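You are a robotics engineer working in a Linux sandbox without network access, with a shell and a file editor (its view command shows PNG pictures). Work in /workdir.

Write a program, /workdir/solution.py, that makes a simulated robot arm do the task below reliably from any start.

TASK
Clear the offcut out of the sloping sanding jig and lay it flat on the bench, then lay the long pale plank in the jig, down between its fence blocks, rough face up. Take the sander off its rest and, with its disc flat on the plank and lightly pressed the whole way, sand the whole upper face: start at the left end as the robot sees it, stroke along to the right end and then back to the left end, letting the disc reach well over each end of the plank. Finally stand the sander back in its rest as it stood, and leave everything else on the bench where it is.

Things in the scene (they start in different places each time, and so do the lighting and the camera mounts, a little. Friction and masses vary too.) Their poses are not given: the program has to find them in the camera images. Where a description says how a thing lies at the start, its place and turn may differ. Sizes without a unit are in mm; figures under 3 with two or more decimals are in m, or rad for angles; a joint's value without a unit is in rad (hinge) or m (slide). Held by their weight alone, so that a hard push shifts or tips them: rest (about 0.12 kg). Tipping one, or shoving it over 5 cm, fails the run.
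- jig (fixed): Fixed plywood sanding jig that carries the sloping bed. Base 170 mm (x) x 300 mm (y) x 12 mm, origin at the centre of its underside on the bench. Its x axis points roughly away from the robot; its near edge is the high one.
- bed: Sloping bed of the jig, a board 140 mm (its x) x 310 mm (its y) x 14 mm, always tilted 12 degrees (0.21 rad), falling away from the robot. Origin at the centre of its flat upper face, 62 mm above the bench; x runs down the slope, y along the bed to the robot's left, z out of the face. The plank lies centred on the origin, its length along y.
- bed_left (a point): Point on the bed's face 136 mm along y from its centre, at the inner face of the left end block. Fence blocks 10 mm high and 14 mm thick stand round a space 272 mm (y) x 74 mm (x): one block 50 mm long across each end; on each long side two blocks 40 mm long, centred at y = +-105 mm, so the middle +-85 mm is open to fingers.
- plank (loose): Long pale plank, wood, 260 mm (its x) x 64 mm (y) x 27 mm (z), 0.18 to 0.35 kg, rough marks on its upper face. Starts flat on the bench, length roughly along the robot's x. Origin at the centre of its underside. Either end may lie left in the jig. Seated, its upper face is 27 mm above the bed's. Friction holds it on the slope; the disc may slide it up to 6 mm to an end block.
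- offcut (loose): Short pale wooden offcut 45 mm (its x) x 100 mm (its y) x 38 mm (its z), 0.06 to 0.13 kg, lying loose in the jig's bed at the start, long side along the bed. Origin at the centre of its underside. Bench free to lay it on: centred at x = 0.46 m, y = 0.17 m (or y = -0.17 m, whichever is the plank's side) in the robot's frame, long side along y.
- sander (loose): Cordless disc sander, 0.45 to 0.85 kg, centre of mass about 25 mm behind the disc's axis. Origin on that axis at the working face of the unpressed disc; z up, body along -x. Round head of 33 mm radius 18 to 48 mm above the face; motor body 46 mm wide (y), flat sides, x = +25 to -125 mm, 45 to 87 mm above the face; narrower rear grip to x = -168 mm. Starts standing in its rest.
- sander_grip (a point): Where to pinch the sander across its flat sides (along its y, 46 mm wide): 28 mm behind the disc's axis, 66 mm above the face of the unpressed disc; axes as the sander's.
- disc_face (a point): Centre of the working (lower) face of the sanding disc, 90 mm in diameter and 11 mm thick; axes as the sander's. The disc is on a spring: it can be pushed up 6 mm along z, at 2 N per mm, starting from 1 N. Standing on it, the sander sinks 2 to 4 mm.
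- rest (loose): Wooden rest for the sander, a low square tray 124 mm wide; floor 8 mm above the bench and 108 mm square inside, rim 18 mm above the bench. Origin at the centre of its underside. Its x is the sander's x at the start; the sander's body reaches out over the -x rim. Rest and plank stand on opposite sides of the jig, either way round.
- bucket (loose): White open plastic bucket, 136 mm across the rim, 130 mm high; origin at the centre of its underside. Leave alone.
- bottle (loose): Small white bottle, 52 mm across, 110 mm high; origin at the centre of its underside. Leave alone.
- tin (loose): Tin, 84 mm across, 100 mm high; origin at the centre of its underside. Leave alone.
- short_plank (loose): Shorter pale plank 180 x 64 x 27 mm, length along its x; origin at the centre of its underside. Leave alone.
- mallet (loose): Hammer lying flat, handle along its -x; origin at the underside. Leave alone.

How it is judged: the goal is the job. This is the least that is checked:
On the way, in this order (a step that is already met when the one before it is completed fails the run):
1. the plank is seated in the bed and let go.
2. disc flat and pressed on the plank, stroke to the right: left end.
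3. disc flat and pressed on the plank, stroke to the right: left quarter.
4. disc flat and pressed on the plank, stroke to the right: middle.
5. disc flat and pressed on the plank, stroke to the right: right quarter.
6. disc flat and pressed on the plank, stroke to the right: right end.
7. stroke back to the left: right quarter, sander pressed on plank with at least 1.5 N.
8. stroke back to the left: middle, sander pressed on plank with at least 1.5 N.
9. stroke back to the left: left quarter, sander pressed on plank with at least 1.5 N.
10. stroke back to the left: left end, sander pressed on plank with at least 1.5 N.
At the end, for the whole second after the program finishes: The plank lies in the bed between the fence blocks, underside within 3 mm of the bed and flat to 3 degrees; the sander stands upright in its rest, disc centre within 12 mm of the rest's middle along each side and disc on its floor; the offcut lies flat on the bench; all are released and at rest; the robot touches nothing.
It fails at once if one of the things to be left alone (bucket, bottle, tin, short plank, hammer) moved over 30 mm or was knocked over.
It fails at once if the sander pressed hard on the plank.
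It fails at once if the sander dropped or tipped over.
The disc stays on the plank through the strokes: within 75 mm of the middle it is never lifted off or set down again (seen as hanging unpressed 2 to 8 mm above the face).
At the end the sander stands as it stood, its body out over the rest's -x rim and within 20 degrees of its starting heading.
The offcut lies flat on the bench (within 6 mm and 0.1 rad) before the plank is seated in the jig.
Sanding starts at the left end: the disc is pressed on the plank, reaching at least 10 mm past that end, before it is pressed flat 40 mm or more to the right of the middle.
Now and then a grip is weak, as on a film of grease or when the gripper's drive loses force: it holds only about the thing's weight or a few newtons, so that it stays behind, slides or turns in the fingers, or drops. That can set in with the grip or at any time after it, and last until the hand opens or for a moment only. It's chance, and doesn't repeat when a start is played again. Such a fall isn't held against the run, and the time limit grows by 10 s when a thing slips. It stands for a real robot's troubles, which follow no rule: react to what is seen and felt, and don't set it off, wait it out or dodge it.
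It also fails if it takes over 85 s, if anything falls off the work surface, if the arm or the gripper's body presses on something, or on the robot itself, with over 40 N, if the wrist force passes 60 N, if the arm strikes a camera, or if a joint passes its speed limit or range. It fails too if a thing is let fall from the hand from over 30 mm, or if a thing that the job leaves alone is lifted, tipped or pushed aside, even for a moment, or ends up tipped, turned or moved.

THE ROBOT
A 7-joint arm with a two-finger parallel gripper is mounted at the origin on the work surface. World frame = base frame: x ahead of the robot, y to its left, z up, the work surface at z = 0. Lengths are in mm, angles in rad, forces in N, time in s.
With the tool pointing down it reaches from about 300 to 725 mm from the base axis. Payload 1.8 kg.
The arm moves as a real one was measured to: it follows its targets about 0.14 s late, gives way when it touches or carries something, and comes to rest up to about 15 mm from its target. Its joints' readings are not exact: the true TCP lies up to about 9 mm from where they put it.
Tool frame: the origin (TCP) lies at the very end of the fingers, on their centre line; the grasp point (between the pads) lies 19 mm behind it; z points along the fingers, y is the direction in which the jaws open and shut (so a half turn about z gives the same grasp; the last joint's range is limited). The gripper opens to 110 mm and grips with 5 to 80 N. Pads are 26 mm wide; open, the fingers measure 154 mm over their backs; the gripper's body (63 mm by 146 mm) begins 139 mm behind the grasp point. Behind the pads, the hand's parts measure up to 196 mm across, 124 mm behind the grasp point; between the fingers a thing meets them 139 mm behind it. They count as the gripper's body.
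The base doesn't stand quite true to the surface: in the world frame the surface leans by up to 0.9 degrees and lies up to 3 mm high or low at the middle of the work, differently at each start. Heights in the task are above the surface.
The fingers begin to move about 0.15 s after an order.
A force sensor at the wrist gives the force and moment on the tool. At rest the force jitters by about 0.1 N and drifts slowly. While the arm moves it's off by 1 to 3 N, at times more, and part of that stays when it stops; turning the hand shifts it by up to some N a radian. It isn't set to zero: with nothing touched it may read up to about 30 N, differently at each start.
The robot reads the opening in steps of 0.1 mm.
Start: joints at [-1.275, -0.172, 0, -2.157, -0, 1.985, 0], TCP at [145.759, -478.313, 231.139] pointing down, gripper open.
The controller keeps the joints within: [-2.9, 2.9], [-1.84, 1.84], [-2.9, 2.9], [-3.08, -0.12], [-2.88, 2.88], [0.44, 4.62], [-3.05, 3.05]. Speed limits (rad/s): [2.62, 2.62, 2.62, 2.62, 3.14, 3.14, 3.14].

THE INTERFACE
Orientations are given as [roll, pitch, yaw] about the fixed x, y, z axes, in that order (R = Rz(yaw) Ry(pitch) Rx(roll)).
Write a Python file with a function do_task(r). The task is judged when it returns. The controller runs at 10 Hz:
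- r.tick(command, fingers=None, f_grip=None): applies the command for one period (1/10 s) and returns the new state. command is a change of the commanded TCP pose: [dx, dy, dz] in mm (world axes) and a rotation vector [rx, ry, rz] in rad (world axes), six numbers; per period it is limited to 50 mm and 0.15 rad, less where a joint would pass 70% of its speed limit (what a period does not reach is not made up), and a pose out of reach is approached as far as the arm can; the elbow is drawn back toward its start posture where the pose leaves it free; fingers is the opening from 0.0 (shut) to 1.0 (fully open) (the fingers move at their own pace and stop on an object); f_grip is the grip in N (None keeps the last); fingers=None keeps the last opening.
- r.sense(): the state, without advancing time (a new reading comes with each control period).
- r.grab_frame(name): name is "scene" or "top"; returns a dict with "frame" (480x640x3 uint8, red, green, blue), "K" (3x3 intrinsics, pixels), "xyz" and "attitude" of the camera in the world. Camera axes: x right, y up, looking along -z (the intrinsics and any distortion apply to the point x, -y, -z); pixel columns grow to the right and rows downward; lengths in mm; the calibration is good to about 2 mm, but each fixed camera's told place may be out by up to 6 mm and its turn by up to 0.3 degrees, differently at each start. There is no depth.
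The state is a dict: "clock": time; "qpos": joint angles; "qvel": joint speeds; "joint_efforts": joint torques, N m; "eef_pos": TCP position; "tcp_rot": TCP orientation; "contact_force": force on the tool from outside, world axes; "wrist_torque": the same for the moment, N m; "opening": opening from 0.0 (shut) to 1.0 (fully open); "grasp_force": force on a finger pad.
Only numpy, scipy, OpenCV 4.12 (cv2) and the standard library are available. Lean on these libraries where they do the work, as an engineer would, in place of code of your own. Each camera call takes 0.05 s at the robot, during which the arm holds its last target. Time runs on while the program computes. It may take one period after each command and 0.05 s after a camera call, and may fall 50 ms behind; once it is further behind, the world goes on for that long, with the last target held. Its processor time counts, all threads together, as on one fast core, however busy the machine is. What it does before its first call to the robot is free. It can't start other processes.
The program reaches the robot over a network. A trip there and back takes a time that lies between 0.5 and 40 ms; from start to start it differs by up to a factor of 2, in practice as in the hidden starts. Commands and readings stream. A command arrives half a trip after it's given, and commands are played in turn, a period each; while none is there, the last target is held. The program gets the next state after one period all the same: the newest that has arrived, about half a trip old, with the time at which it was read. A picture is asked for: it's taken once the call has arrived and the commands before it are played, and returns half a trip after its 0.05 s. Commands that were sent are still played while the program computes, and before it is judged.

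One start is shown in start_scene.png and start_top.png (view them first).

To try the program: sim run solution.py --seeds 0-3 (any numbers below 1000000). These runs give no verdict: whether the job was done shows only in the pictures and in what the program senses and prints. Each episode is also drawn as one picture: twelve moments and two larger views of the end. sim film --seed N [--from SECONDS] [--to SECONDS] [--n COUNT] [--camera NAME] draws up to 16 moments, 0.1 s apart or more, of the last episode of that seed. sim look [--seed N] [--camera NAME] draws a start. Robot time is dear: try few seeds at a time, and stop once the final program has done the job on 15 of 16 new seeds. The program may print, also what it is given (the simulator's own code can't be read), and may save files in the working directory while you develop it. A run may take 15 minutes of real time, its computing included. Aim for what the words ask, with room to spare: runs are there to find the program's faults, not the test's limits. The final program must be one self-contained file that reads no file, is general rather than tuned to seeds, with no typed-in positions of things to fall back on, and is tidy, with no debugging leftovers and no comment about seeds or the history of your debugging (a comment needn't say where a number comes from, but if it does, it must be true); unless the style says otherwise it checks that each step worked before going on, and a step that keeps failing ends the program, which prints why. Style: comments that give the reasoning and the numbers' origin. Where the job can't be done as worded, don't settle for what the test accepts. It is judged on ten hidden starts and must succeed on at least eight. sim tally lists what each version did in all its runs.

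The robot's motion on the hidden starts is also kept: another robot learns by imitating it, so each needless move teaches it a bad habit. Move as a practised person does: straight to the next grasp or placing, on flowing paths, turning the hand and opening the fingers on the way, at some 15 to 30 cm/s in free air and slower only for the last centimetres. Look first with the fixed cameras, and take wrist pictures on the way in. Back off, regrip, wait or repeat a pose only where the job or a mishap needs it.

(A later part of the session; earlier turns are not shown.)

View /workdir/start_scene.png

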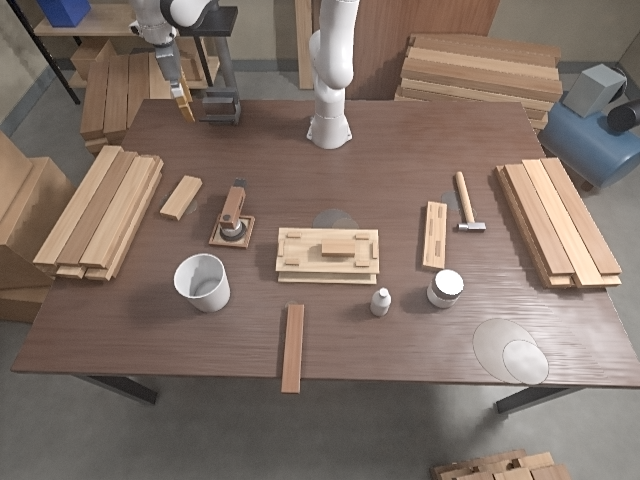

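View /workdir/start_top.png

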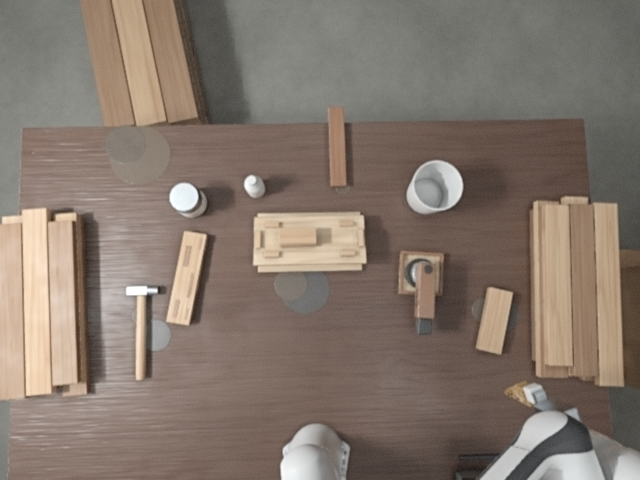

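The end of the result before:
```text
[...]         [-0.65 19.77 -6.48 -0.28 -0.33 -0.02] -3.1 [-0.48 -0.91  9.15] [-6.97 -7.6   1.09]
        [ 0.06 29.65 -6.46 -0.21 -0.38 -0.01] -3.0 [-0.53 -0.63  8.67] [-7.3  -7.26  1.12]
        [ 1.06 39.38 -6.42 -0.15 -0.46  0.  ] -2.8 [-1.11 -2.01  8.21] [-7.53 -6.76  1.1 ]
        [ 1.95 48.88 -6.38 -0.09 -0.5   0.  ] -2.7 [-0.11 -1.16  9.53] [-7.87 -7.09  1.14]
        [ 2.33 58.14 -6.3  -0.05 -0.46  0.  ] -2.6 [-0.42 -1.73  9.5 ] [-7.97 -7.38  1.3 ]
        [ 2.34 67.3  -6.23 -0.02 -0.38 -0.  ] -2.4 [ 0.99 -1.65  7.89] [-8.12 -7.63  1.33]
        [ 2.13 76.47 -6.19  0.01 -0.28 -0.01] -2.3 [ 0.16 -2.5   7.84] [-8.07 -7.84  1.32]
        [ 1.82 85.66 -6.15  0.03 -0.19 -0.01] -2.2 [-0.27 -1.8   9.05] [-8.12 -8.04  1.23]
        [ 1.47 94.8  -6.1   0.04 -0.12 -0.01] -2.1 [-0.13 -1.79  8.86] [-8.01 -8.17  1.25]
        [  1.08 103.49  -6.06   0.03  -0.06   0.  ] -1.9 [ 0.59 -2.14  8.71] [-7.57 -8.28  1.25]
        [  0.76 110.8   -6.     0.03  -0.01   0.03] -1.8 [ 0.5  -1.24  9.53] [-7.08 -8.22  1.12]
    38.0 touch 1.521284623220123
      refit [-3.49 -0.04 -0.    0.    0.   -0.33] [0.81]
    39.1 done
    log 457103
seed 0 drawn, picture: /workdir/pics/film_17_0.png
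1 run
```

View /workdir/pics/film_17_0.png

```bash
cd /workdir; cat > dev/lg.py <<'E'
import sys,pickle,numpy as np
from scipy.spatial.transform import Rotation as Ro
np.set_printoptions(precision=1,suppress=True,linewidth=200,formatter={'float':'{:6.1f}'.format})
log,fr=pickle.load(open('data/run%s.pk'%sys.argv[1],'rb'))
for c,f,g,s,w,t in log:
    if float(sys.argv[2])<=s['clock']<=float(sys.argv[3]): print('%5.2f'%s['clock'],w[:3],s['eef_pos']-w[:3],t[:3],s['contact_force'],'%.1f %.0f'%(s['opening']*110,s['grasp_force']))
E
python dev/lg.py 457103 2 22
```

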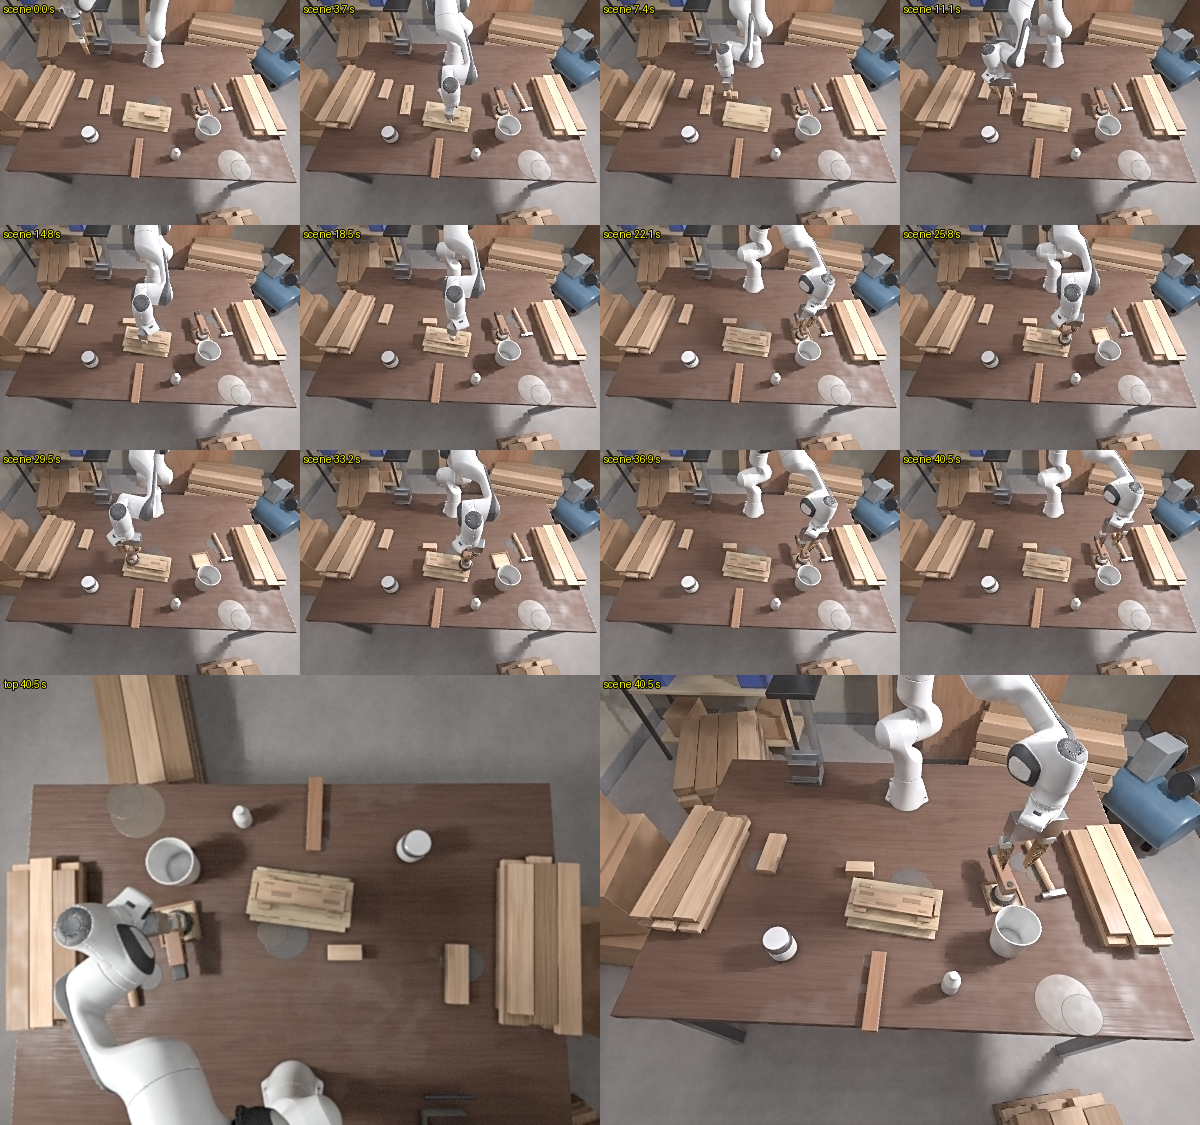

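```text
 2.08 [ 440.7 -153.8  176.3] [ -35.9  -28.6    6.5] [   7.2    0.1   -1.6] [   2.0    4.3   -7.7] 80.0 0
 2.18 [ 459.2 -133.5  172.8] [ -31.2  -27.8    5.9] [   9.1   -0.4   -1.9] [   1.1    4.9   -8.5] 80.0 0
 2.28 [ 477.6 -113.2  169.4] [ -28.7  -28.3    5.5] [   9.9   -1.1   -2.1] [   3.8    5.7   -7.0] 80.0 0
 2.38 [ 496.1  -92.9  166.0] [ -27.4  -29.2    5.2] [  10.1   -1.8   -2.2] [   1.8    3.3   -8.7] 80.0 0
 2.48 [ 514.5  -72.6  162.5] [ -26.8  -30.1    4.9] [   9.9   -2.2   -2.1] [   2.0    4.0   -8.1] 80.0 0
 2.58 [ 532.9  -52.4  159.1] [ -26.7  -30.7    4.8] [   9.6   -2.4   -2.1] [   2.1    4.0   -7.4] 80.0 0
 2.68 [ 551.4  -32.1  155.6] [ -26.8  -30.3    4.8] [   9.3   -2.4   -1.9] [   2.5    4.5   -8.9] 80.0 0
 2.78 [ 567.1  -14.3  150.8] [ -24.6  -27.0    6.4] [   9.0   -2.5   -1.8] [   4.8    4.8   -9.7] 80.0 0
 2.88 [ 577.5   -1.4  143.1] [ -18.1  -20.1    9.9] [   8.8   -2.8   -1.8] [   3.4    3.5   -7.0] 80.0 0
 2.98 [ 582.5    6.4  132.7] [  -9.0  -11.8   13.7] [   8.6   -3.4   -1.7] [   3.7    4.0   -6.4] 80.0 0
 3.08 [ 582.2    9.4  119.4] [   0.6   -3.7   16.7] [   8.1   -4.3   -1.6] [   4.9    6.8   -6.3] 80.0 0
 3.18 [ 579.4    9.8  105.9] [   5.5    1.1   17.3] [   7.2   -5.3   -1.2] [   3.4    4.7   -8.0] 80.0 0
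 3.28 [ 577.2   10.1   94.9] [   8.4    1.4   15.1] [   6.4   -6.2   -0.5] [   3.6    4.4   -8.1] 80.0 0
 3.38 [ 575.4   10.4   86.4] [  10.5   -0.8   11.8] [   5.2   -6.7    0.2] [   2.9    4.2   -8.7] 80.0 0
 3.48 [ 574.3   10.5   80.9] [  10.5   -3.2    7.4] [   3.3   -6.6    0.9] [   2.9    5.0   -8.3] 80.0 0
 3.58 [ 573.6   10.6   77.8] [   9.6   -4.0    2.3] [   1.2   -5.9    1.6] [   2.7    4.0   -8.1] 80.0 0
 3.68 [ 573.3   10.7   76.0] [   8.6   -3.7   -2.2] [  -0.9   -5.0    2.6] [   2.9    4.3   -8.0] 80.0 0
 3.78 [ 573.1   10.7   75.3] [   7.1   -3.3   -5.2] [  -2.8   -4.1    4.0] [   2.9    4.0   -7.9] 80.0 0
 3.88 [ 573.1   10.7   75.3] [   5.5   -3.5   -5.7] [  -4.5   -3.2    5.8] [   3.3    4.4   -8.2] 80.0 0
 3.98 [ 573.1   10.7   75.3] [   3.7   -3.5   -3.9] [  -5.9   -2.4    7.3] [   2.4    4.6   -7.6] 80.0 0
 4.08 [ 573.1   10.7   75.3] [   1.9   -3.1   -1.1] [  -6.8   -1.5    8.3] [   2.9    3.9   -7.8] 80.0 0
 4.18 [ 573.1   10.7   75.3] [   0.4   -2.6    1.6] [  -7.3   -0.7    8.6] [   2.9    3.8   -7.8] 80.0 0
 4.28 [ 573.1   10.7   75.3] [  -0.7   -2.1    3.1] [  -7.4   -0.1    8.2] [   2.9    4.4   -7.9] 80.0 0
 4.38 [ 573.1   10.7   75.3] [  -1.5   -1.7    3.4] [  -7.2    0.5    7.4] [   2.4    4.5   -8.0] 80.0 0
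 4.48 [ 573.1   10.7   75.3] [  -1.8   -1.5    2.7] [  -6.8    0.9    6.5] [   2.9    4.6   -8.2] 80.0 0
 4.58 [ 573.1   10.7   75.3] [  -2.1   -1.5    1.9] [  -6.4    1.3    5.9] [   3.0    4.3   -8.0] 80.0 0
 4.68 [ 573.1   10.7   75.3] [  -2.2   -1.4    1.3] [  -5.9    1.6    5.4] [   2.4    3.9   -7.5] 80.0 0
 4.78 [ 573.1   10.7   75.3] [  -2.2   -1.2    0.9] [  -5.3    2.0    5.1] [   2.7    4.2   -8.0] 80.0 0
 4.88 [ 573.1   10.7   75.3] [  -2.2   -0.9    0.5] [  -4.8    2.3    4.8] [   2.8    4.2   -7.8] 75.3 0
 4.98 [ 573.1   10.7   75.3] [  -1.6   -0.6    0.1] [  -4.2    2.5    4.7] [   1.8    4.5   -5.2] 43.0 42
 5.08 [ 573.1   10.7   75.3] [  -1.6   -0.6    0.1] [  -3.8    2.7    4.7] [   2.8    4.1   -6.0] 42.8 40
 5.25 [ 573.6   10.8   77.1] [  -2.0   -0.8   -1.7] [  -3.4    2.8    4.6] [   2.8    3.8   -6.6] 42.8 40
 5.35 [ 574.8   11.3   82.6] [  -3.3   -1.2   -7.0] [  -3.0    3.0    4.6] [   3.0    4.3   -8.0] 42.8 40
 5.45 [ 577.0   12.1   91.6] [  -4.8   -1.5  -15.7] [  -2.5    3.2    4.8] [   2.2    4.2   -9.3] 42.8 40
 5.55 [ 577.0   10.6  102.3] [  -3.0    0.9  -23.1] [  -2.0    3.3    5.9] [   2.7    4.8   -9.0] 44.0 15
 5.65 [ 571.5    3.9  110.9] [   4.4    7.6  -23.9] [  -1.5    3.3    7.9] [   2.5    5.1   -9.0] 44.0 15
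 5.75 [ 560.2   -8.1  115.6] [  16.6   16.4  -17.9] [  -1.3    3.2   10.4] [   3.4    4.6   -8.9] 44.0 15
 5.85 [ 542.9  -25.4  116.5] [  32.7   25.5   -7.1] [  -2.1    2.8   12.5] [   5.2    5.0   -8.7] 44.0 15
 5.95 [ 522.6  -45.3  115.5] [  44.0   31.6    2.7] [  -4.6    2.2   13.4] [   6.1    5.6   -6.9] 44.0 15
 6.05 [ 502.4  -65.2  114.4] [  48.8   32.6    7.9] [  -8.5    1.3   12.7] [   4.3    5.5   -7.7] 44.0 15
 6.15 [ 482.1  -85.2  113.4] [  47.6   29.5    9.0] [ -13.1    0.7   11.1] [   2.8    5.2   -7.4] 44.0 15
 6.25 [ 461.9 -105.1  112.3] [  42.1   25.1    7.8] [ -17.3    0.9    9.2] [   1.7    3.4   -8.1] 44.0 15
 6.35 [ 441.6 -125.0  111.3] [  34.6   21.7    5.7] [ -20.1    2.2    7.7] [   1.8    3.4   -7.6] 44.0 15
 6.45 [ 423.9 -142.5  107.9] [  24.8   18.5    5.9] [ -21.1    4.3    6.6] [   2.2    4.4   -9.4] 44.0 15
 6.55 [ 411.2 -154.9   99.9] [  12.8   14.2   10.4] [ -20.2    6.7    6.1] [  -0.3    1.7   -9.1] 44.0 15
 6.65 [ 403.6 -162.4   87.1] [   1.2   10.2   17.6] [ -17.9    8.6    5.9] [   2.4    2.8   -8.3] 44.0 15
 6.75 [ 401.1 -164.9   69.7] [  -8.4    6.8   25.9] [ -14.5    9.6    5.6] [   1.1    3.0   -7.6] 44.0 15
 6.85 [ 401.1 -164.9   52.1] [ -13.7    6.0   30.6] [ -10.6    9.7    5.0] [   3.0    3.5   -7.4] 44.0 15
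 6.95 [ 401.0 -164.9   38.8] [ -15.1    7.7   29.9] [  -6.7    8.7    3.9] [   1.5    4.8   -8.0] 44.0 15
 7.05 [ 401.0 -164.9   29.9] [ -14.2    8.4   24.8] [  -2.8    6.8    2.0] [   2.1    4.1   -8.2] 44.0 15
 7.15 [ 401.0 -164.9   25.2] [ -12.4    8.1   16.0] [   0.7    4.7   -0.1] [   3.2    5.6   -7.8] 44.0 15
 7.25 [ 401.1 -164.9   22.8] [ -11.2    7.5    6.9] [   3.8    2.7   -1.7] [   2.0    5.2  -10.3] 44.0 15
 7.35 [ 401.1 -164.9   20.3] [  -8.8    6.1    1.7] [   6.6    0.8   -2.0] [   3.2    4.6   -8.7] 44.0 15
 7.45 [ 401.1 -164.9   17.8] [  -5.1    4.1    0.1] [   8.8   -0.7   -1.5] [   2.5    5.3   -9.1] 44.0 15
 7.55 [ 401.1 -164.9   15.4] [  -1.2    2.2    0.5] [  10.1   -1.7   -0.5] [   3.3    4.7   -9.0] 44.0 15
 7.65 [ 401.1 -164.9   12.9] [   1.8    0.9    1.8] [  10.4   -2.3    0.3] [   2.5    4.2   -8.8] 44.0 15
 7.75 [ 401.1 -164.9   10.5] [   3.4    0.2    3.0] [  10.0   -2.5    0.8] [   2.5    4.7   -8.7] 44.0 15
 7.85 [ 401.1 -164.9    8.0] [   3.8    0.1    4.0] [   9.1   -2.5    0.9] [   2.8    4.6   -8.7] 44.0 15
 7.95 [ 401.1 -164.9    5.5] [   4.0    0.1    4.8] [   8.1   -2.5    0.9] [   2.3    4.8   -7.6] 44.0 15
 8.05 [ 401.2 -164.9    3.1] [   4.4   -0.2    6.2] [   7.1   -2.6    0.6] [   2.0    5.2   -6.5] 44.0 15
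 8.15 [ 401.2 -164.9    0.9] [   4.8   -0.6    7.5] [   6.0   -2.5    0.0] [   1.7    4.8   -6.1] 44.0 15
 8.25 [ 401.2 -164.9   -0.6] [   5.1   -1.0    7.6] [   4.8   -2.4   -1.0] [   2.1    4.4   -5.9] 44.1 15
 8.35 [ 401.2 -164.9   -1.5] [   5.1   -1.4    6.5] [   3.5   -2.1   -2.2] [   1.6    4.2   -4.6] 44.1 15
 8.45 [ 401.1 -164.9    4.9] [   5.6   -1.8   -0.8] [   2.2   -1.8   -3.4] [   1.5    5.5   -0.5] 43.0 41
 8.55 [ 401.1 -164.9    4.9] [   5.6   -1.8   -0.8] [   0.9   -1.3   -3.2] [   1.7    4.9   -2.2] 47.7 3
 8.65 [ 401.1 -164.9    4.9] [   5.5   -2.0   -0.8] [  -0.5   -0.9   -3.0] [   2.1    4.4   -2.2] 66.7 3
 8.82 [ 401.3 -165.1    7.3] [   5.3   -2.0   -3.3] [  -1.9   -0.4   -2.8] [   1.8    5.1   -2.3] 69.9 3
 8.92 [ 401.7 -165.6   14.6] [   5.1   -1.5  -10.3] [  -3.3    0.2   -2.6] [   2.1    5.0   -3.5] 70.0 2
 9.02 [ 402.4 -166.5   26.8] [   3.5   -0.3  -21.3] [  -4.7    0.7   -2.1] [   2.8    4.4   -7.7] 70.0 0
 9.12 [ 403.5 -167.8   43.8] [  -0.4    1.7  -34.8] [  -5.8    1.1   -0.6] [   2.2    3.9   -8.6] 70.0 0
 9.22 [ 404.7 -170.6   60.8] [  -4.1    5.3  -41.8] [  -6.0    1.1    2.5] [   1.8    3.5  -10.2] 70.0 0
 9.32 [ 406.2 -176.0   72.8] [  -5.2   10.1  -36.6] [  -5.4    0.6    6.6] [   2.6    4.6   -9.3] 74.7 0
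 9.42 [ 407.8 -184.1   80.0] [  -3.8   15.2  -22.8] [  -4.6   -0.3   10.5] [   2.8    4.8   -6.1] 84.6 0
 9.52 [ 409.6 -194.8   82.3] [  -2.0   20.4   -6.2] [  -4.3   -1.4   12.7] [   1.8    5.7   -7.2] 85.8 0
 9.62 [ 411.5 -206.8   82.2] [  -1.4   23.8    6.6] [  -4.4   -2.9   12.6] [   4.6    5.3   -5.3] 86.0 0
 9.72 [ 413.4 -218.8   82.0] [  -2.6   24.1   12.3] [  -4.8   -4.5   10.6] [   1.3    4.6   -8.0] 86.0 0
 9.82 [ 415.4 -230.8   81.8] [  -5.7   23.6   14.1] [  -4.9   -6.0    7.5] [   2.4    4.8   -8.2] 86.0 0
 9.92 [ 417.3 -242.8   81.7] [  -8.2   22.7   13.0] [  -4.2   -7.4    4.0] [   1.3    5.8   -8.8] 86.0 0
10.02 [ 419.2 -254.9   81.5] [  -9.0   21.8   10.0] [  -2.9   -8.4    0.8] [   1.0    6.4   -9.3] 86.0 0
10.12 [ 421.1 -266.9   81.4] [  -8.4   20.9    6.1] [  -1.3   -9.3   -1.6] [   3.0    4.5   -9.2] 86.0 0
10.22 [ 423.0 -278.9   81.2] [  -6.9   19.7    2.3] [   0.0  -10.0   -3.1] [  -0.0    5.7   -7.7] 86.0 0
10.32 [ 424.9 -290.9   81.0] [  -5.2   18.4   -0.8] [   1.0  -10.3   -3.6] [   1.5    3.5   -8.1] 86.0 0
10.42 [ 426.9 -302.9   80.9] [  -4.0   16.9   -2.8] [   1.6  -10.4   -3.3] [   1.5    5.2   -7.0] 86.0 0
10.52 [ 428.5 -313.4   79.2] [  -3.4   13.8   -2.1] [   1.9  -10.0   -2.6] [   1.8    3.4   -7.4] 86.0 0
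10.62 [ 429.8 -320.9   74.5] [  -3.2    8.0    2.1] [   2.0   -9.3   -1.6] [   2.3    2.6   -7.7] 86.0 0
10.72 [ 430.5 -325.4   66.9] [  -3.4    1.3    8.2] [   2.3   -8.0   -0.8] [   1.6    2.7   -5.4] 86.0 0
10.82 [ 430.8 -326.9   56.2] [  -4.3   -3.0   14.7] [   2.8   -6.2   -0.4] [   0.6    2.0   -7.1] 86.0 0
10.92 [ 430.9 -326.9   44.0] [  -4.3   -4.4   19.4] [   3.7   -4.3   -0.5] [   1.7    3.1   -7.3] 86.0 0
11.02 [ 430.9 -326.9   33.0] [  -2.2   -3.7   20.3] [   4.7   -3.0   -1.0] [   1.4    3.3   -6.8] 86.0 0
11.12 [ 431.0 -326.9   24.4] [   1.0   -2.5   17.3] [   5.2   -2.0   -1.8] [   0.4    3.0   -7.8] 86.0 0
11.22 [ 431.0 -326.9   18.2] [   3.5   -1.4   11.9] [   5.0   -1.4   -2.5] [   0.3    4.9   -9.3] 86.0 0
11.32 [ 431.0 -326.9   14.5] [   4.5   -0.7    5.5] [   4.1   -1.0   -2.8] [   0.6    3.3   -8.0] 86.0 0
11.42 [ 431.0 -326.9   11.9] [   4.1   -0.5    0.9] [   3.0   -0.8   -2.3] [   1.2    3.0   -9.2] 86.0 0
11.52 [ 431.0 -326.9    9.4] [   3.1   -0.8   -0.4] [   1.9   -0.7   -1.3] [   1.1    3.9   -8.5] 86.0 0
11.62 [ 431.0 -326.9    6.8] [   2.1   -1.2    0.6] [   1.1   -0.5   -0.2] [   0.7    3.8   -7.6] 86.0 0
11.72 [ 431.0 -326.9    4.3] [   1.6   -1.7    2.0] [   0.6   -0.2    0.6] [   1.1    3.6   -7.4] 86.0 0
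11.82 [ 431.1 -326.9    1.7] [   1.1   -1.6    3.5] [   0.2    0.2    1.1] [   1.0    3.6   -7.6] 86.0 0
11.92 [ 431.1 -326.9   -0.8] [   0.9   -1.4    4.9] [  -0.1    0.6    1.2] [   1.4    3.7   -5.1] 86.0 1
12.02 [ 430.9 -326.9    4.6] [   1.2   -1.4   -0.8] [  -0.3    1.0    0.9] [   0.6    4.1   -3.9] 86.0 2
12.12 [ 430.6 -326.9    5.6] [   1.5   -1.4   -1.8] [  -0.5    1.3    1.0] [   0.6    4.2   -4.0] 86.0 2
12.22 [ 430.3 -327.0    6.6] [   1.8   -1.3   -2.7] [  -0.8    1.7    1.1] [   1.2    3.7   -4.6] 81.3 1
12.32 [ 430.0 -327.0    7.6] [   2.5   -1.2   -3.4] [  -1.2    2.0    1.4] [   0.7    3.7   -6.0] 60.7 60
12.42 [ 429.9 -327.1    8.1] [   2.7   -1.2   -3.9] [  -1.7    2.4    1.9] [   0.6    3.7   -6.4] 60.7 60
12.58 [ 429.4 -327.1   10.4] [   3.3   -1.1   -6.1] [  -2.3    2.7    2.6] [   0.9    3.6   -7.4] 60.7 60
12.68 [ 427.7 -327.3   17.1] [   4.8   -0.9  -12.7] [  -3.0    3.0    3.5] [   1.1    3.5   -9.3] 60.7 60
12.78 [ 424.7 -327.7   29.7] [   6.9    0.3  -23.8] [  -3.7    3.3    4.8] [   0.8    4.2  -10.9] 60.7 60
12.88 [ 420.0 -328.0   49.3] [   9.3    2.4  -37.6] [  -4.5    3.3    6.8] [   0.7    4.4  -11.7] 60.7 60
12.98 [ 414.1 -328.4   73.7] [  12.1    3.9  -48.3] [  -5.3    2.8    9.9] [   1.5    3.1  -11.6] 60.7 60
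13.08 [ 410.2 -325.8   97.3] [  11.6    1.3  -49.2] [  -6.3    2.0   13.5] [   3.3    3.9  -11.2] 60.7 60
13.18 [ 411.3 -317.3  115.2] [   5.4   -6.7  -38.1] [  -7.5    1.0   16.9] [   1.0    3.9   -9.7] 60.7 60
13.28 [ 417.5 -302.9  126.1] [  -4.5  -16.9  -19.7] [  -8.5    0.3   18.9] [  -0.1    3.1  -10.6] 60.7 60
13.38 [ 429.1 -282.8  130.1] [ -16.0  -27.3   -0.1] [  -8.9    0.0   18.6] [   0.4    2.6   -8.7] 60.7 60
13.48 [ 443.2 -259.6  130.6] [ -25.6  -35.3   12.8] [  -8.5    0.1   16.0] [  -1.9    3.6   -7.7] 60.7 60
13.58 [ 457.3 -236.5  131.1] [ -30.6  -37.5   14.8] [  -6.9    0.7   11.9] [   0.3    2.6   -9.4] 60.7 60
13.68 [ 471.5 -213.4  131.6] [ -33.4  -35.0   11.0] [  -4.6    1.4    7.9] [   1.8    3.7   -9.8] 60.7 60
13.78 [ 485.6 -190.3  132.1] [ -34.6  -31.6    6.2] [  -1.6    1.4    5.0] [   0.1    2.9   -8.8] 60.7 60
13.88 [ 499.7 -167.2  132.7] [ -34.0  -30.1    2.2] [   1.7    0.5    3.2] [  -1.3    1.8  -11.1] 60.7 60
13.98 [ 513.9 -144.1  133.2] [ -31.9  -30.7   -0.6] [   4.8   -0.8    2.5] [  -0.7    3.1   -7.2] 60.7 60
14.08 [ 528.0 -121.0  133.7] [ -28.9  -32.4   -2.1] [   7.4   -1.9    2.4] [   0.5    3.9   -7.5] 60.7 60
14.18 [ 542.2  -97.9  134.2] [ -25.6  -33.6   -2.6] [   9.2   -2.6    2.7] [   0.2    3.8   -9.6] 60.7 60
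14.28 [ 556.3  -74.8  134.7] [ -22.7  -33.2   -2.5] [  10.3   -2.9    3.2] [   1.9    2.4  -10.0] 60.7 60
14.38 [ 568.4  -54.5  133.7] [ -19.0  -30.3   -0.6] [  10.6   -3.4    3.6] [   2.2    0.8   -9.6] 60.7 60
14.48 [ 576.3  -40.0  129.6] [ -12.7  -23.1    3.6] [  10.5   -3.9    4.0] [   1.5    4.0   -8.7] 60.7 60
14.58 [ 580.1  -31.1  122.5] [  -4.8  -13.4    8.5] [  10.0   -4.5    4.2] [   3.1    4.0  -10.4] 60.7 60
14.68 [ 579.7  -27.9  112.3] [   3.5   -3.4   12.9] [   9.1   -5.4    4.3] [   2.3    4.1   -8.7] 60.7 60
14.78 [ 577.6  -27.6  102.0] [   7.9    3.1   14.0] [   7.7   -6.7    4.4] [   2.5    4.1   -8.4] 60.7 60
14.88 [ 576.1  -27.3   94.6] [   7.4    3.9   11.3] [   6.2   -8.2    4.8] [   0.8    2.6  -11.3] 60.7 60
14.98 [ 575.2  -27.2   90.2] [   7.6    0.8    7.2] [   4.9   -9.3    5.1] [   1.0    3.1  -10.8] 60.7 60
15.08 [ 574.9  -27.2   88.8] [   7.1   -3.2    2.4] [   3.5   -9.6    5.4] [   1.2    3.1  -10.4] 60.7 60
15.18 [ 574.9  -27.2   88.8] [   6.3   -5.8   -1.5] [   1.9   -8.8    5.9] [   1.5    2.8  -10.3] 60.7 60
15.28 [ 574.9  -27.2   88.8] [   6.2   -6.2   -3.9] [   0.4   -7.3    6.5] [   1.6    2.5  -10.2] 60.7 60
15.38 [ 574.9  -27.2   88.8] [   6.3   -5.1   -5.1] [  -1.1   -5.8    7.5] [   1.6    2.1  -10.2] 60.7 60
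15.48 [ 574.9  -27.2   88.8] [   5.8   -3.5   -5.0] [  -2.7   -4.5    8.8] [   1.3    2.7   -9.8] 60.7 60
15.58 [ 574.9  -27.2   88.8] [   4.6   -2.4   -3.7] [  -4.2   -3.6   10.1] [   1.7    2.1  -10.2] 60.7 60
15.68 [ 574.9  -27.2   88.8] [   3.0   -2.0   -1.8] [  -5.3   -3.1   11.0] [   2.3    2.7  -10.4] 60.7 60
15.78 [ 574.9  -27.2   88.8] [   1.4   -2.5    0.0] [  -6.1   -2.5   11.5] [   2.0    3.1  -10.1] 60.7 60
15.88 [ 574.9  -27.2   88.8] [  -0.0   -3.6    1.4] [  -6.4   -1.9   11.4] [   1.9    2.8  -10.1] 60.7 60
15.98 [ 574.9  -27.2   88.8] [  -1.0   -4.5    1.9] [  -6.4   -1.0   11.1] [   1.6    2.8   -9.9] 60.7 60
16.08 [ 574.9  -27.2   88.8] [  -1.6   -4.5    1.7] [  -6.2    0.1   10.6] [   1.8    2.4  -10.0] 60.7 60
16.18 [ 574.9  -27.2   88.8] [  -1.9   -3.8    1.1] [  -5.8    1.2   10.2] [   1.5    2.4  -10.0] 60.7 60
16.35 [ 574.7  -27.2   88.3] [  -1.8   -2.5    1.1] [  -5.3    2.2    9.9] [   1.5    2.4   -9.9] 60.7 60
16.45 [ 574.1  -27.1   87.0] [  -1.1   -1.7    2.2] [  -4.8    2.8    9.8] [   1.2    2.4  -10.0] 60.7 60
16.55 [ 573.2  -27.1   85.0] [  -0.2   -1.0    3.7] [  -4.4    3.2    9.6] [   1.4    2.8   -9.9] 60.7 60
16.65 [ 572.1  -27.0   82.3] [   0.5   -0.5    5.1] [  -4.0    3.5    9.3] [   1.5    2.6   -9.7] 60.7 60
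16.75 [ 571.2  -27.0   79.5] [   0.8   -0.2    5.9] [  -3.8    3.6    8.9] [   1.3    2.9   -9.7] 60.7 60
16.85 [ 570.5  -26.9   76.9] [   0.3   -0.1    5.9] [  -3.6    3.6    8.5] [   1.8    2.5   -9.6] 60.7 60
16.95 [ 570.0  -26.8   74.4] [  -0.4    0.0    5.7] [  -3.4    3.6    8.0] [   1.6    2.2  -10.1] 60.7 60
17.05 [ 569.5  -26.8   71.9] [  -0.8   -0.0    5.8] [  -3.1    3.6    7.6] [   2.1    2.6   -8.3] 60.7 60
17.15 [ 569.0  -26.7   69.4] [  -0.4    0.1    7.3] [  -2.7    3.6    7.1] [   1.5    3.0   -6.9] 60.7 60
17.25 [ 568.5  -26.6   66.9] [  -0.0    0.1    9.3] [  -2.4    3.5    6.2] [   1.4    3.1   -6.2] 60.7 60
17.35 [ 570.3  -26.9   75.8] [  -1.9    0.4   -0.1] [  -2.2    3.5    4.8] [   1.9    3.1   -6.3] 60.7 60
17.45 [ 570.3  -26.9   75.8] [  -1.9    0.4   -0.2] [  -1.7    3.4    4.9] [   1.7    2.6   -7.7] 65.6 0
17.55 [ 570.3  -26.9   75.8] [  -2.0    0.4   -0.2] [  -1.2    3.3    4.9] [   1.2    2.8   -8.3] 83.1 0
17.72 [ 570.9  -26.9   78.0] [  -2.6   -0.2   -2.4] [  -0.7    3.2    5.0] [   0.8    3.0   -7.9] 85.9 0
17.82 [ 572.5  -27.1   84.5] [  -3.7   -0.3   -8.6] [  -0.2    3.2    5.0] [   1.1    2.4   -8.0] 86.0 0
17.92 [ 575.3  -27.3   95.4] [  -4.5   -0.2  -17.0] [   0.2    3.4    5.3] [   1.5    3.4   -8.5] 86.0 0
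18.02 [ 577.7  -24.2  108.6] [  -4.5   -3.3  -23.6] [   0.5    3.5    6.1] [   0.1    2.9   -9.2] 86.0 0
18.12 [ 577.5  -14.1  120.1] [  -0.7  -11.6  -24.2] [   0.7    3.6    7.4] [   1.6    2.3   -8.6] 81.5 0
18.22 [ 574.2    3.0  127.7] [   6.3  -22.6  -18.7] [   0.6    3.6    9.0] [   1.0   -0.3   -7.7] 74.9 0
18.32 [ 567.8   27.0  131.3] [  14.8  -34.3   -9.9] [  -0.2    3.9   10.2] [   1.7    1.9   -7.1] 74.1 0
18.42 [ 559.9   54.4  133.0] [  22.8  -41.7   -1.2] [  -2.0    4.5   10.6] [   0.9    1.9   -5.6] 74.0 0
18.52 [ 551.9   81.9  134.6] [  25.5  -42.0    3.4] [  -4.9    5.1    9.9] [   0.6    1.8   -7.6] 74.0 0
18.62 [ 543.9  109.4  136.3] [  25.2  -38.2    4.1] [  -8.4    5.3    8.4] [   1.6    4.7   -6.9] 74.0 0
18.72 [ 536.0  136.9  137.9] [  22.1  -34.0    2.4] [ -11.6    4.4    6.8] [   2.5    3.7   -7.2] 74.0 0
18.82 [ 528.0  164.4  139.6] [  17.3  -31.9   -0.0] [ -14.1    2.5    5.5] [   0.9    7.1   -7.2] 74.0 0
18.92 [ 520.1  191.9  141.2] [  12.3  -32.5   -2.0] [ -15.4   -0.0    4.9] [   2.4    4.0   -7.8] 74.0 0
19.02 [ 512.1  219.4  142.9] [   8.1  -34.6   -3.0] [ -15.5   -2.3    4.8] [   0.9    1.8   -9.1] 74.0 0
19.12 [ 504.2  246.8  144.5] [   4.8  -36.6   -3.1] [ -14.5   -4.1    4.9] [  -0.8    1.8   -6.2] 74.0 0
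19.22 [ 496.2  274.3  146.2] [   2.3  -37.6   -2.5] [ -12.6   -5.4    5.1] [  -1.2    3.4   -5.6] 74.0 0
19.32 [ 488.3  301.8  147.8] [   1.2  -39.6   -1.9] [ -10.2   -6.5    5.0] [   0.7    2.3   -7.9] 74.0 0
19.42 [ 481.3  325.9  147.2] [  -1.5  -40.1   -0.3] [  -7.5   -7.0    4.9] [   1.0    3.8   -9.0] 74.0 0
19.52 [ 476.4  343.1  142.2] [  -6.4  -35.8    6.6] [  -4.3   -6.6    4.9] [   0.4    3.4   -6.6] 74.0 0
19.62 [ 473.4  353.4  132.6] [ -10.0  -26.9   16.9] [  -0.6   -5.2    4.5] [   0.5    5.4   -7.5] 74.0 0
19.72 [ 472.5  356.8  118.6] [ -11.9  -16.0   27.0] [   3.4   -3.5    3.2] [  -1.0    4.6   -6.3] 74.0 0
19.82 [ 472.6  356.9  103.5] [ -10.4   -7.0   31.6] [   7.0   -1.9    1.1] [  -0.5    4.3   -5.8] 74.0 0
19.92 [ 472.6  356.9   90.5] [  -5.9   -3.7   28.0] [   9.8   -0.8   -1.3] [   0.5    3.5   -6.8] 74.0 0
20.02 [ 472.7  356.9   80.7] [  -0.7   -4.1   18.8] [  11.3    0.0   -3.2] [   1.1    4.1   -9.2] 74.0 0
20.12 [ 472.7  356.9   74.9] [   3.3   -5.2    7.2] [  11.4    1.0   -3.7] [   2.3    2.8   -8.6] 74.0 0
20.22 [ 472.7  356.9   72.1] [   5.2   -5.0   -2.5] [  10.6    2.4   -2.6] [   0.6    3.3   -8.5] 74.0 0
20.32 [ 472.7  356.9   71.1] [   5.3   -3.2   -7.5] [   9.3    3.6   -0.4] [   1.8    3.8   -8.7] 74.0 0
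20.42 [ 472.7  356.9   71.1] [   4.6   -0.6   -7.9] [   8.0    4.4    2.1] [   1.3    3.9   -7.9] 74.0 0
20.52 [ 472.7  356.9   71.1] [   4.5    2.9   -6.4] [   6.8    4.6    4.3] [   0.5    3.7   -7.5] 74.0 0
20.62 [ 472.7  356.9   71.1] [   4.7    5.5   -5.0] [   5.7    3.8    5.9] [   1.5    4.1   -8.0] 74.0 0
20.72 [ 472.7  356.9   71.1] [   4.8    6.3   -3.8] [   4.5    2.5    7.2] [   0.7    3.6   -8.3] 74.0 0
20.82 [ 472.7  356.9   71.1] [   5.8    6.2   -2.2] [   3.3    0.9    8.2] [   0.7    3.8   -8.0] 74.0 0
20.92 [ 472.7  356.9   71.1] [   7.1    5.6   -0.5] [   1.9   -0.7    8.7] [   0.5    3.6   -8.3] 74.0 0
21.02 [ 472.7  356.9   71.1] [   8.3    4.9    0.9] [   0.1   -2.1    8.8] [   0.9    4.1   -7.5] 74.0 0
21.12 [ 472.7  356.9   71.1] [   8.3    3.5    1.5] [  -2.0   -3.3    8.6] [   1.6    4.3   -7.9] 74.0 0
21.22 [ 472.7  356.9   71.1] [   7.1    1.8    1.5] [  -4.1   -4.2    8.2] [   2.0    3.5   -7.2] 74.0 0
21.32 [ 472.7  356.9   71.1] [   5.3   -0.1    1.1] [  -5.9   -4.6    7.9] [   0.8    4.4   -8.1] 74.0 0
21.42 [ 472.7  356.9   71.1] [   3.5   -1.6    0.6] [  -7.2   -4.6    7.6] [   1.1    4.4   -7.4] 74.0 0
21.52 [ 472.7  356.9   71.1] [   2.0   -2.9    0.3] [  -8.1   -4.2    7.4] [   0.8    3.8   -7.7] 74.0 0
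21.62 [ 472.7  356.9   71.1] [   0.7   -3.3    0.2] [  -8.6   -3.5    7.4] [   1.1    4.1   -7.9] 69.3 0
21.72 [ 472.7  356.9   71.1] [  -0.4   -2.3    0.3] [  -8.7   -2.7    7.3] [   1.1    5.2   -8.0] 42.6 80
21.82 [ 472.7  356.9   71.1] [  -0.3   -2.3    0.5] [  -8.6   -2.1    7.2] [   1.9    4.2   -7.8] 42.5 80
21.98 [ 472.7  356.7   72.7] [  -0.3   -2.0   -1.1] [  -8.6   -1.5    7.1] [   1.4    3.8   -7.8] 42.5 80
```

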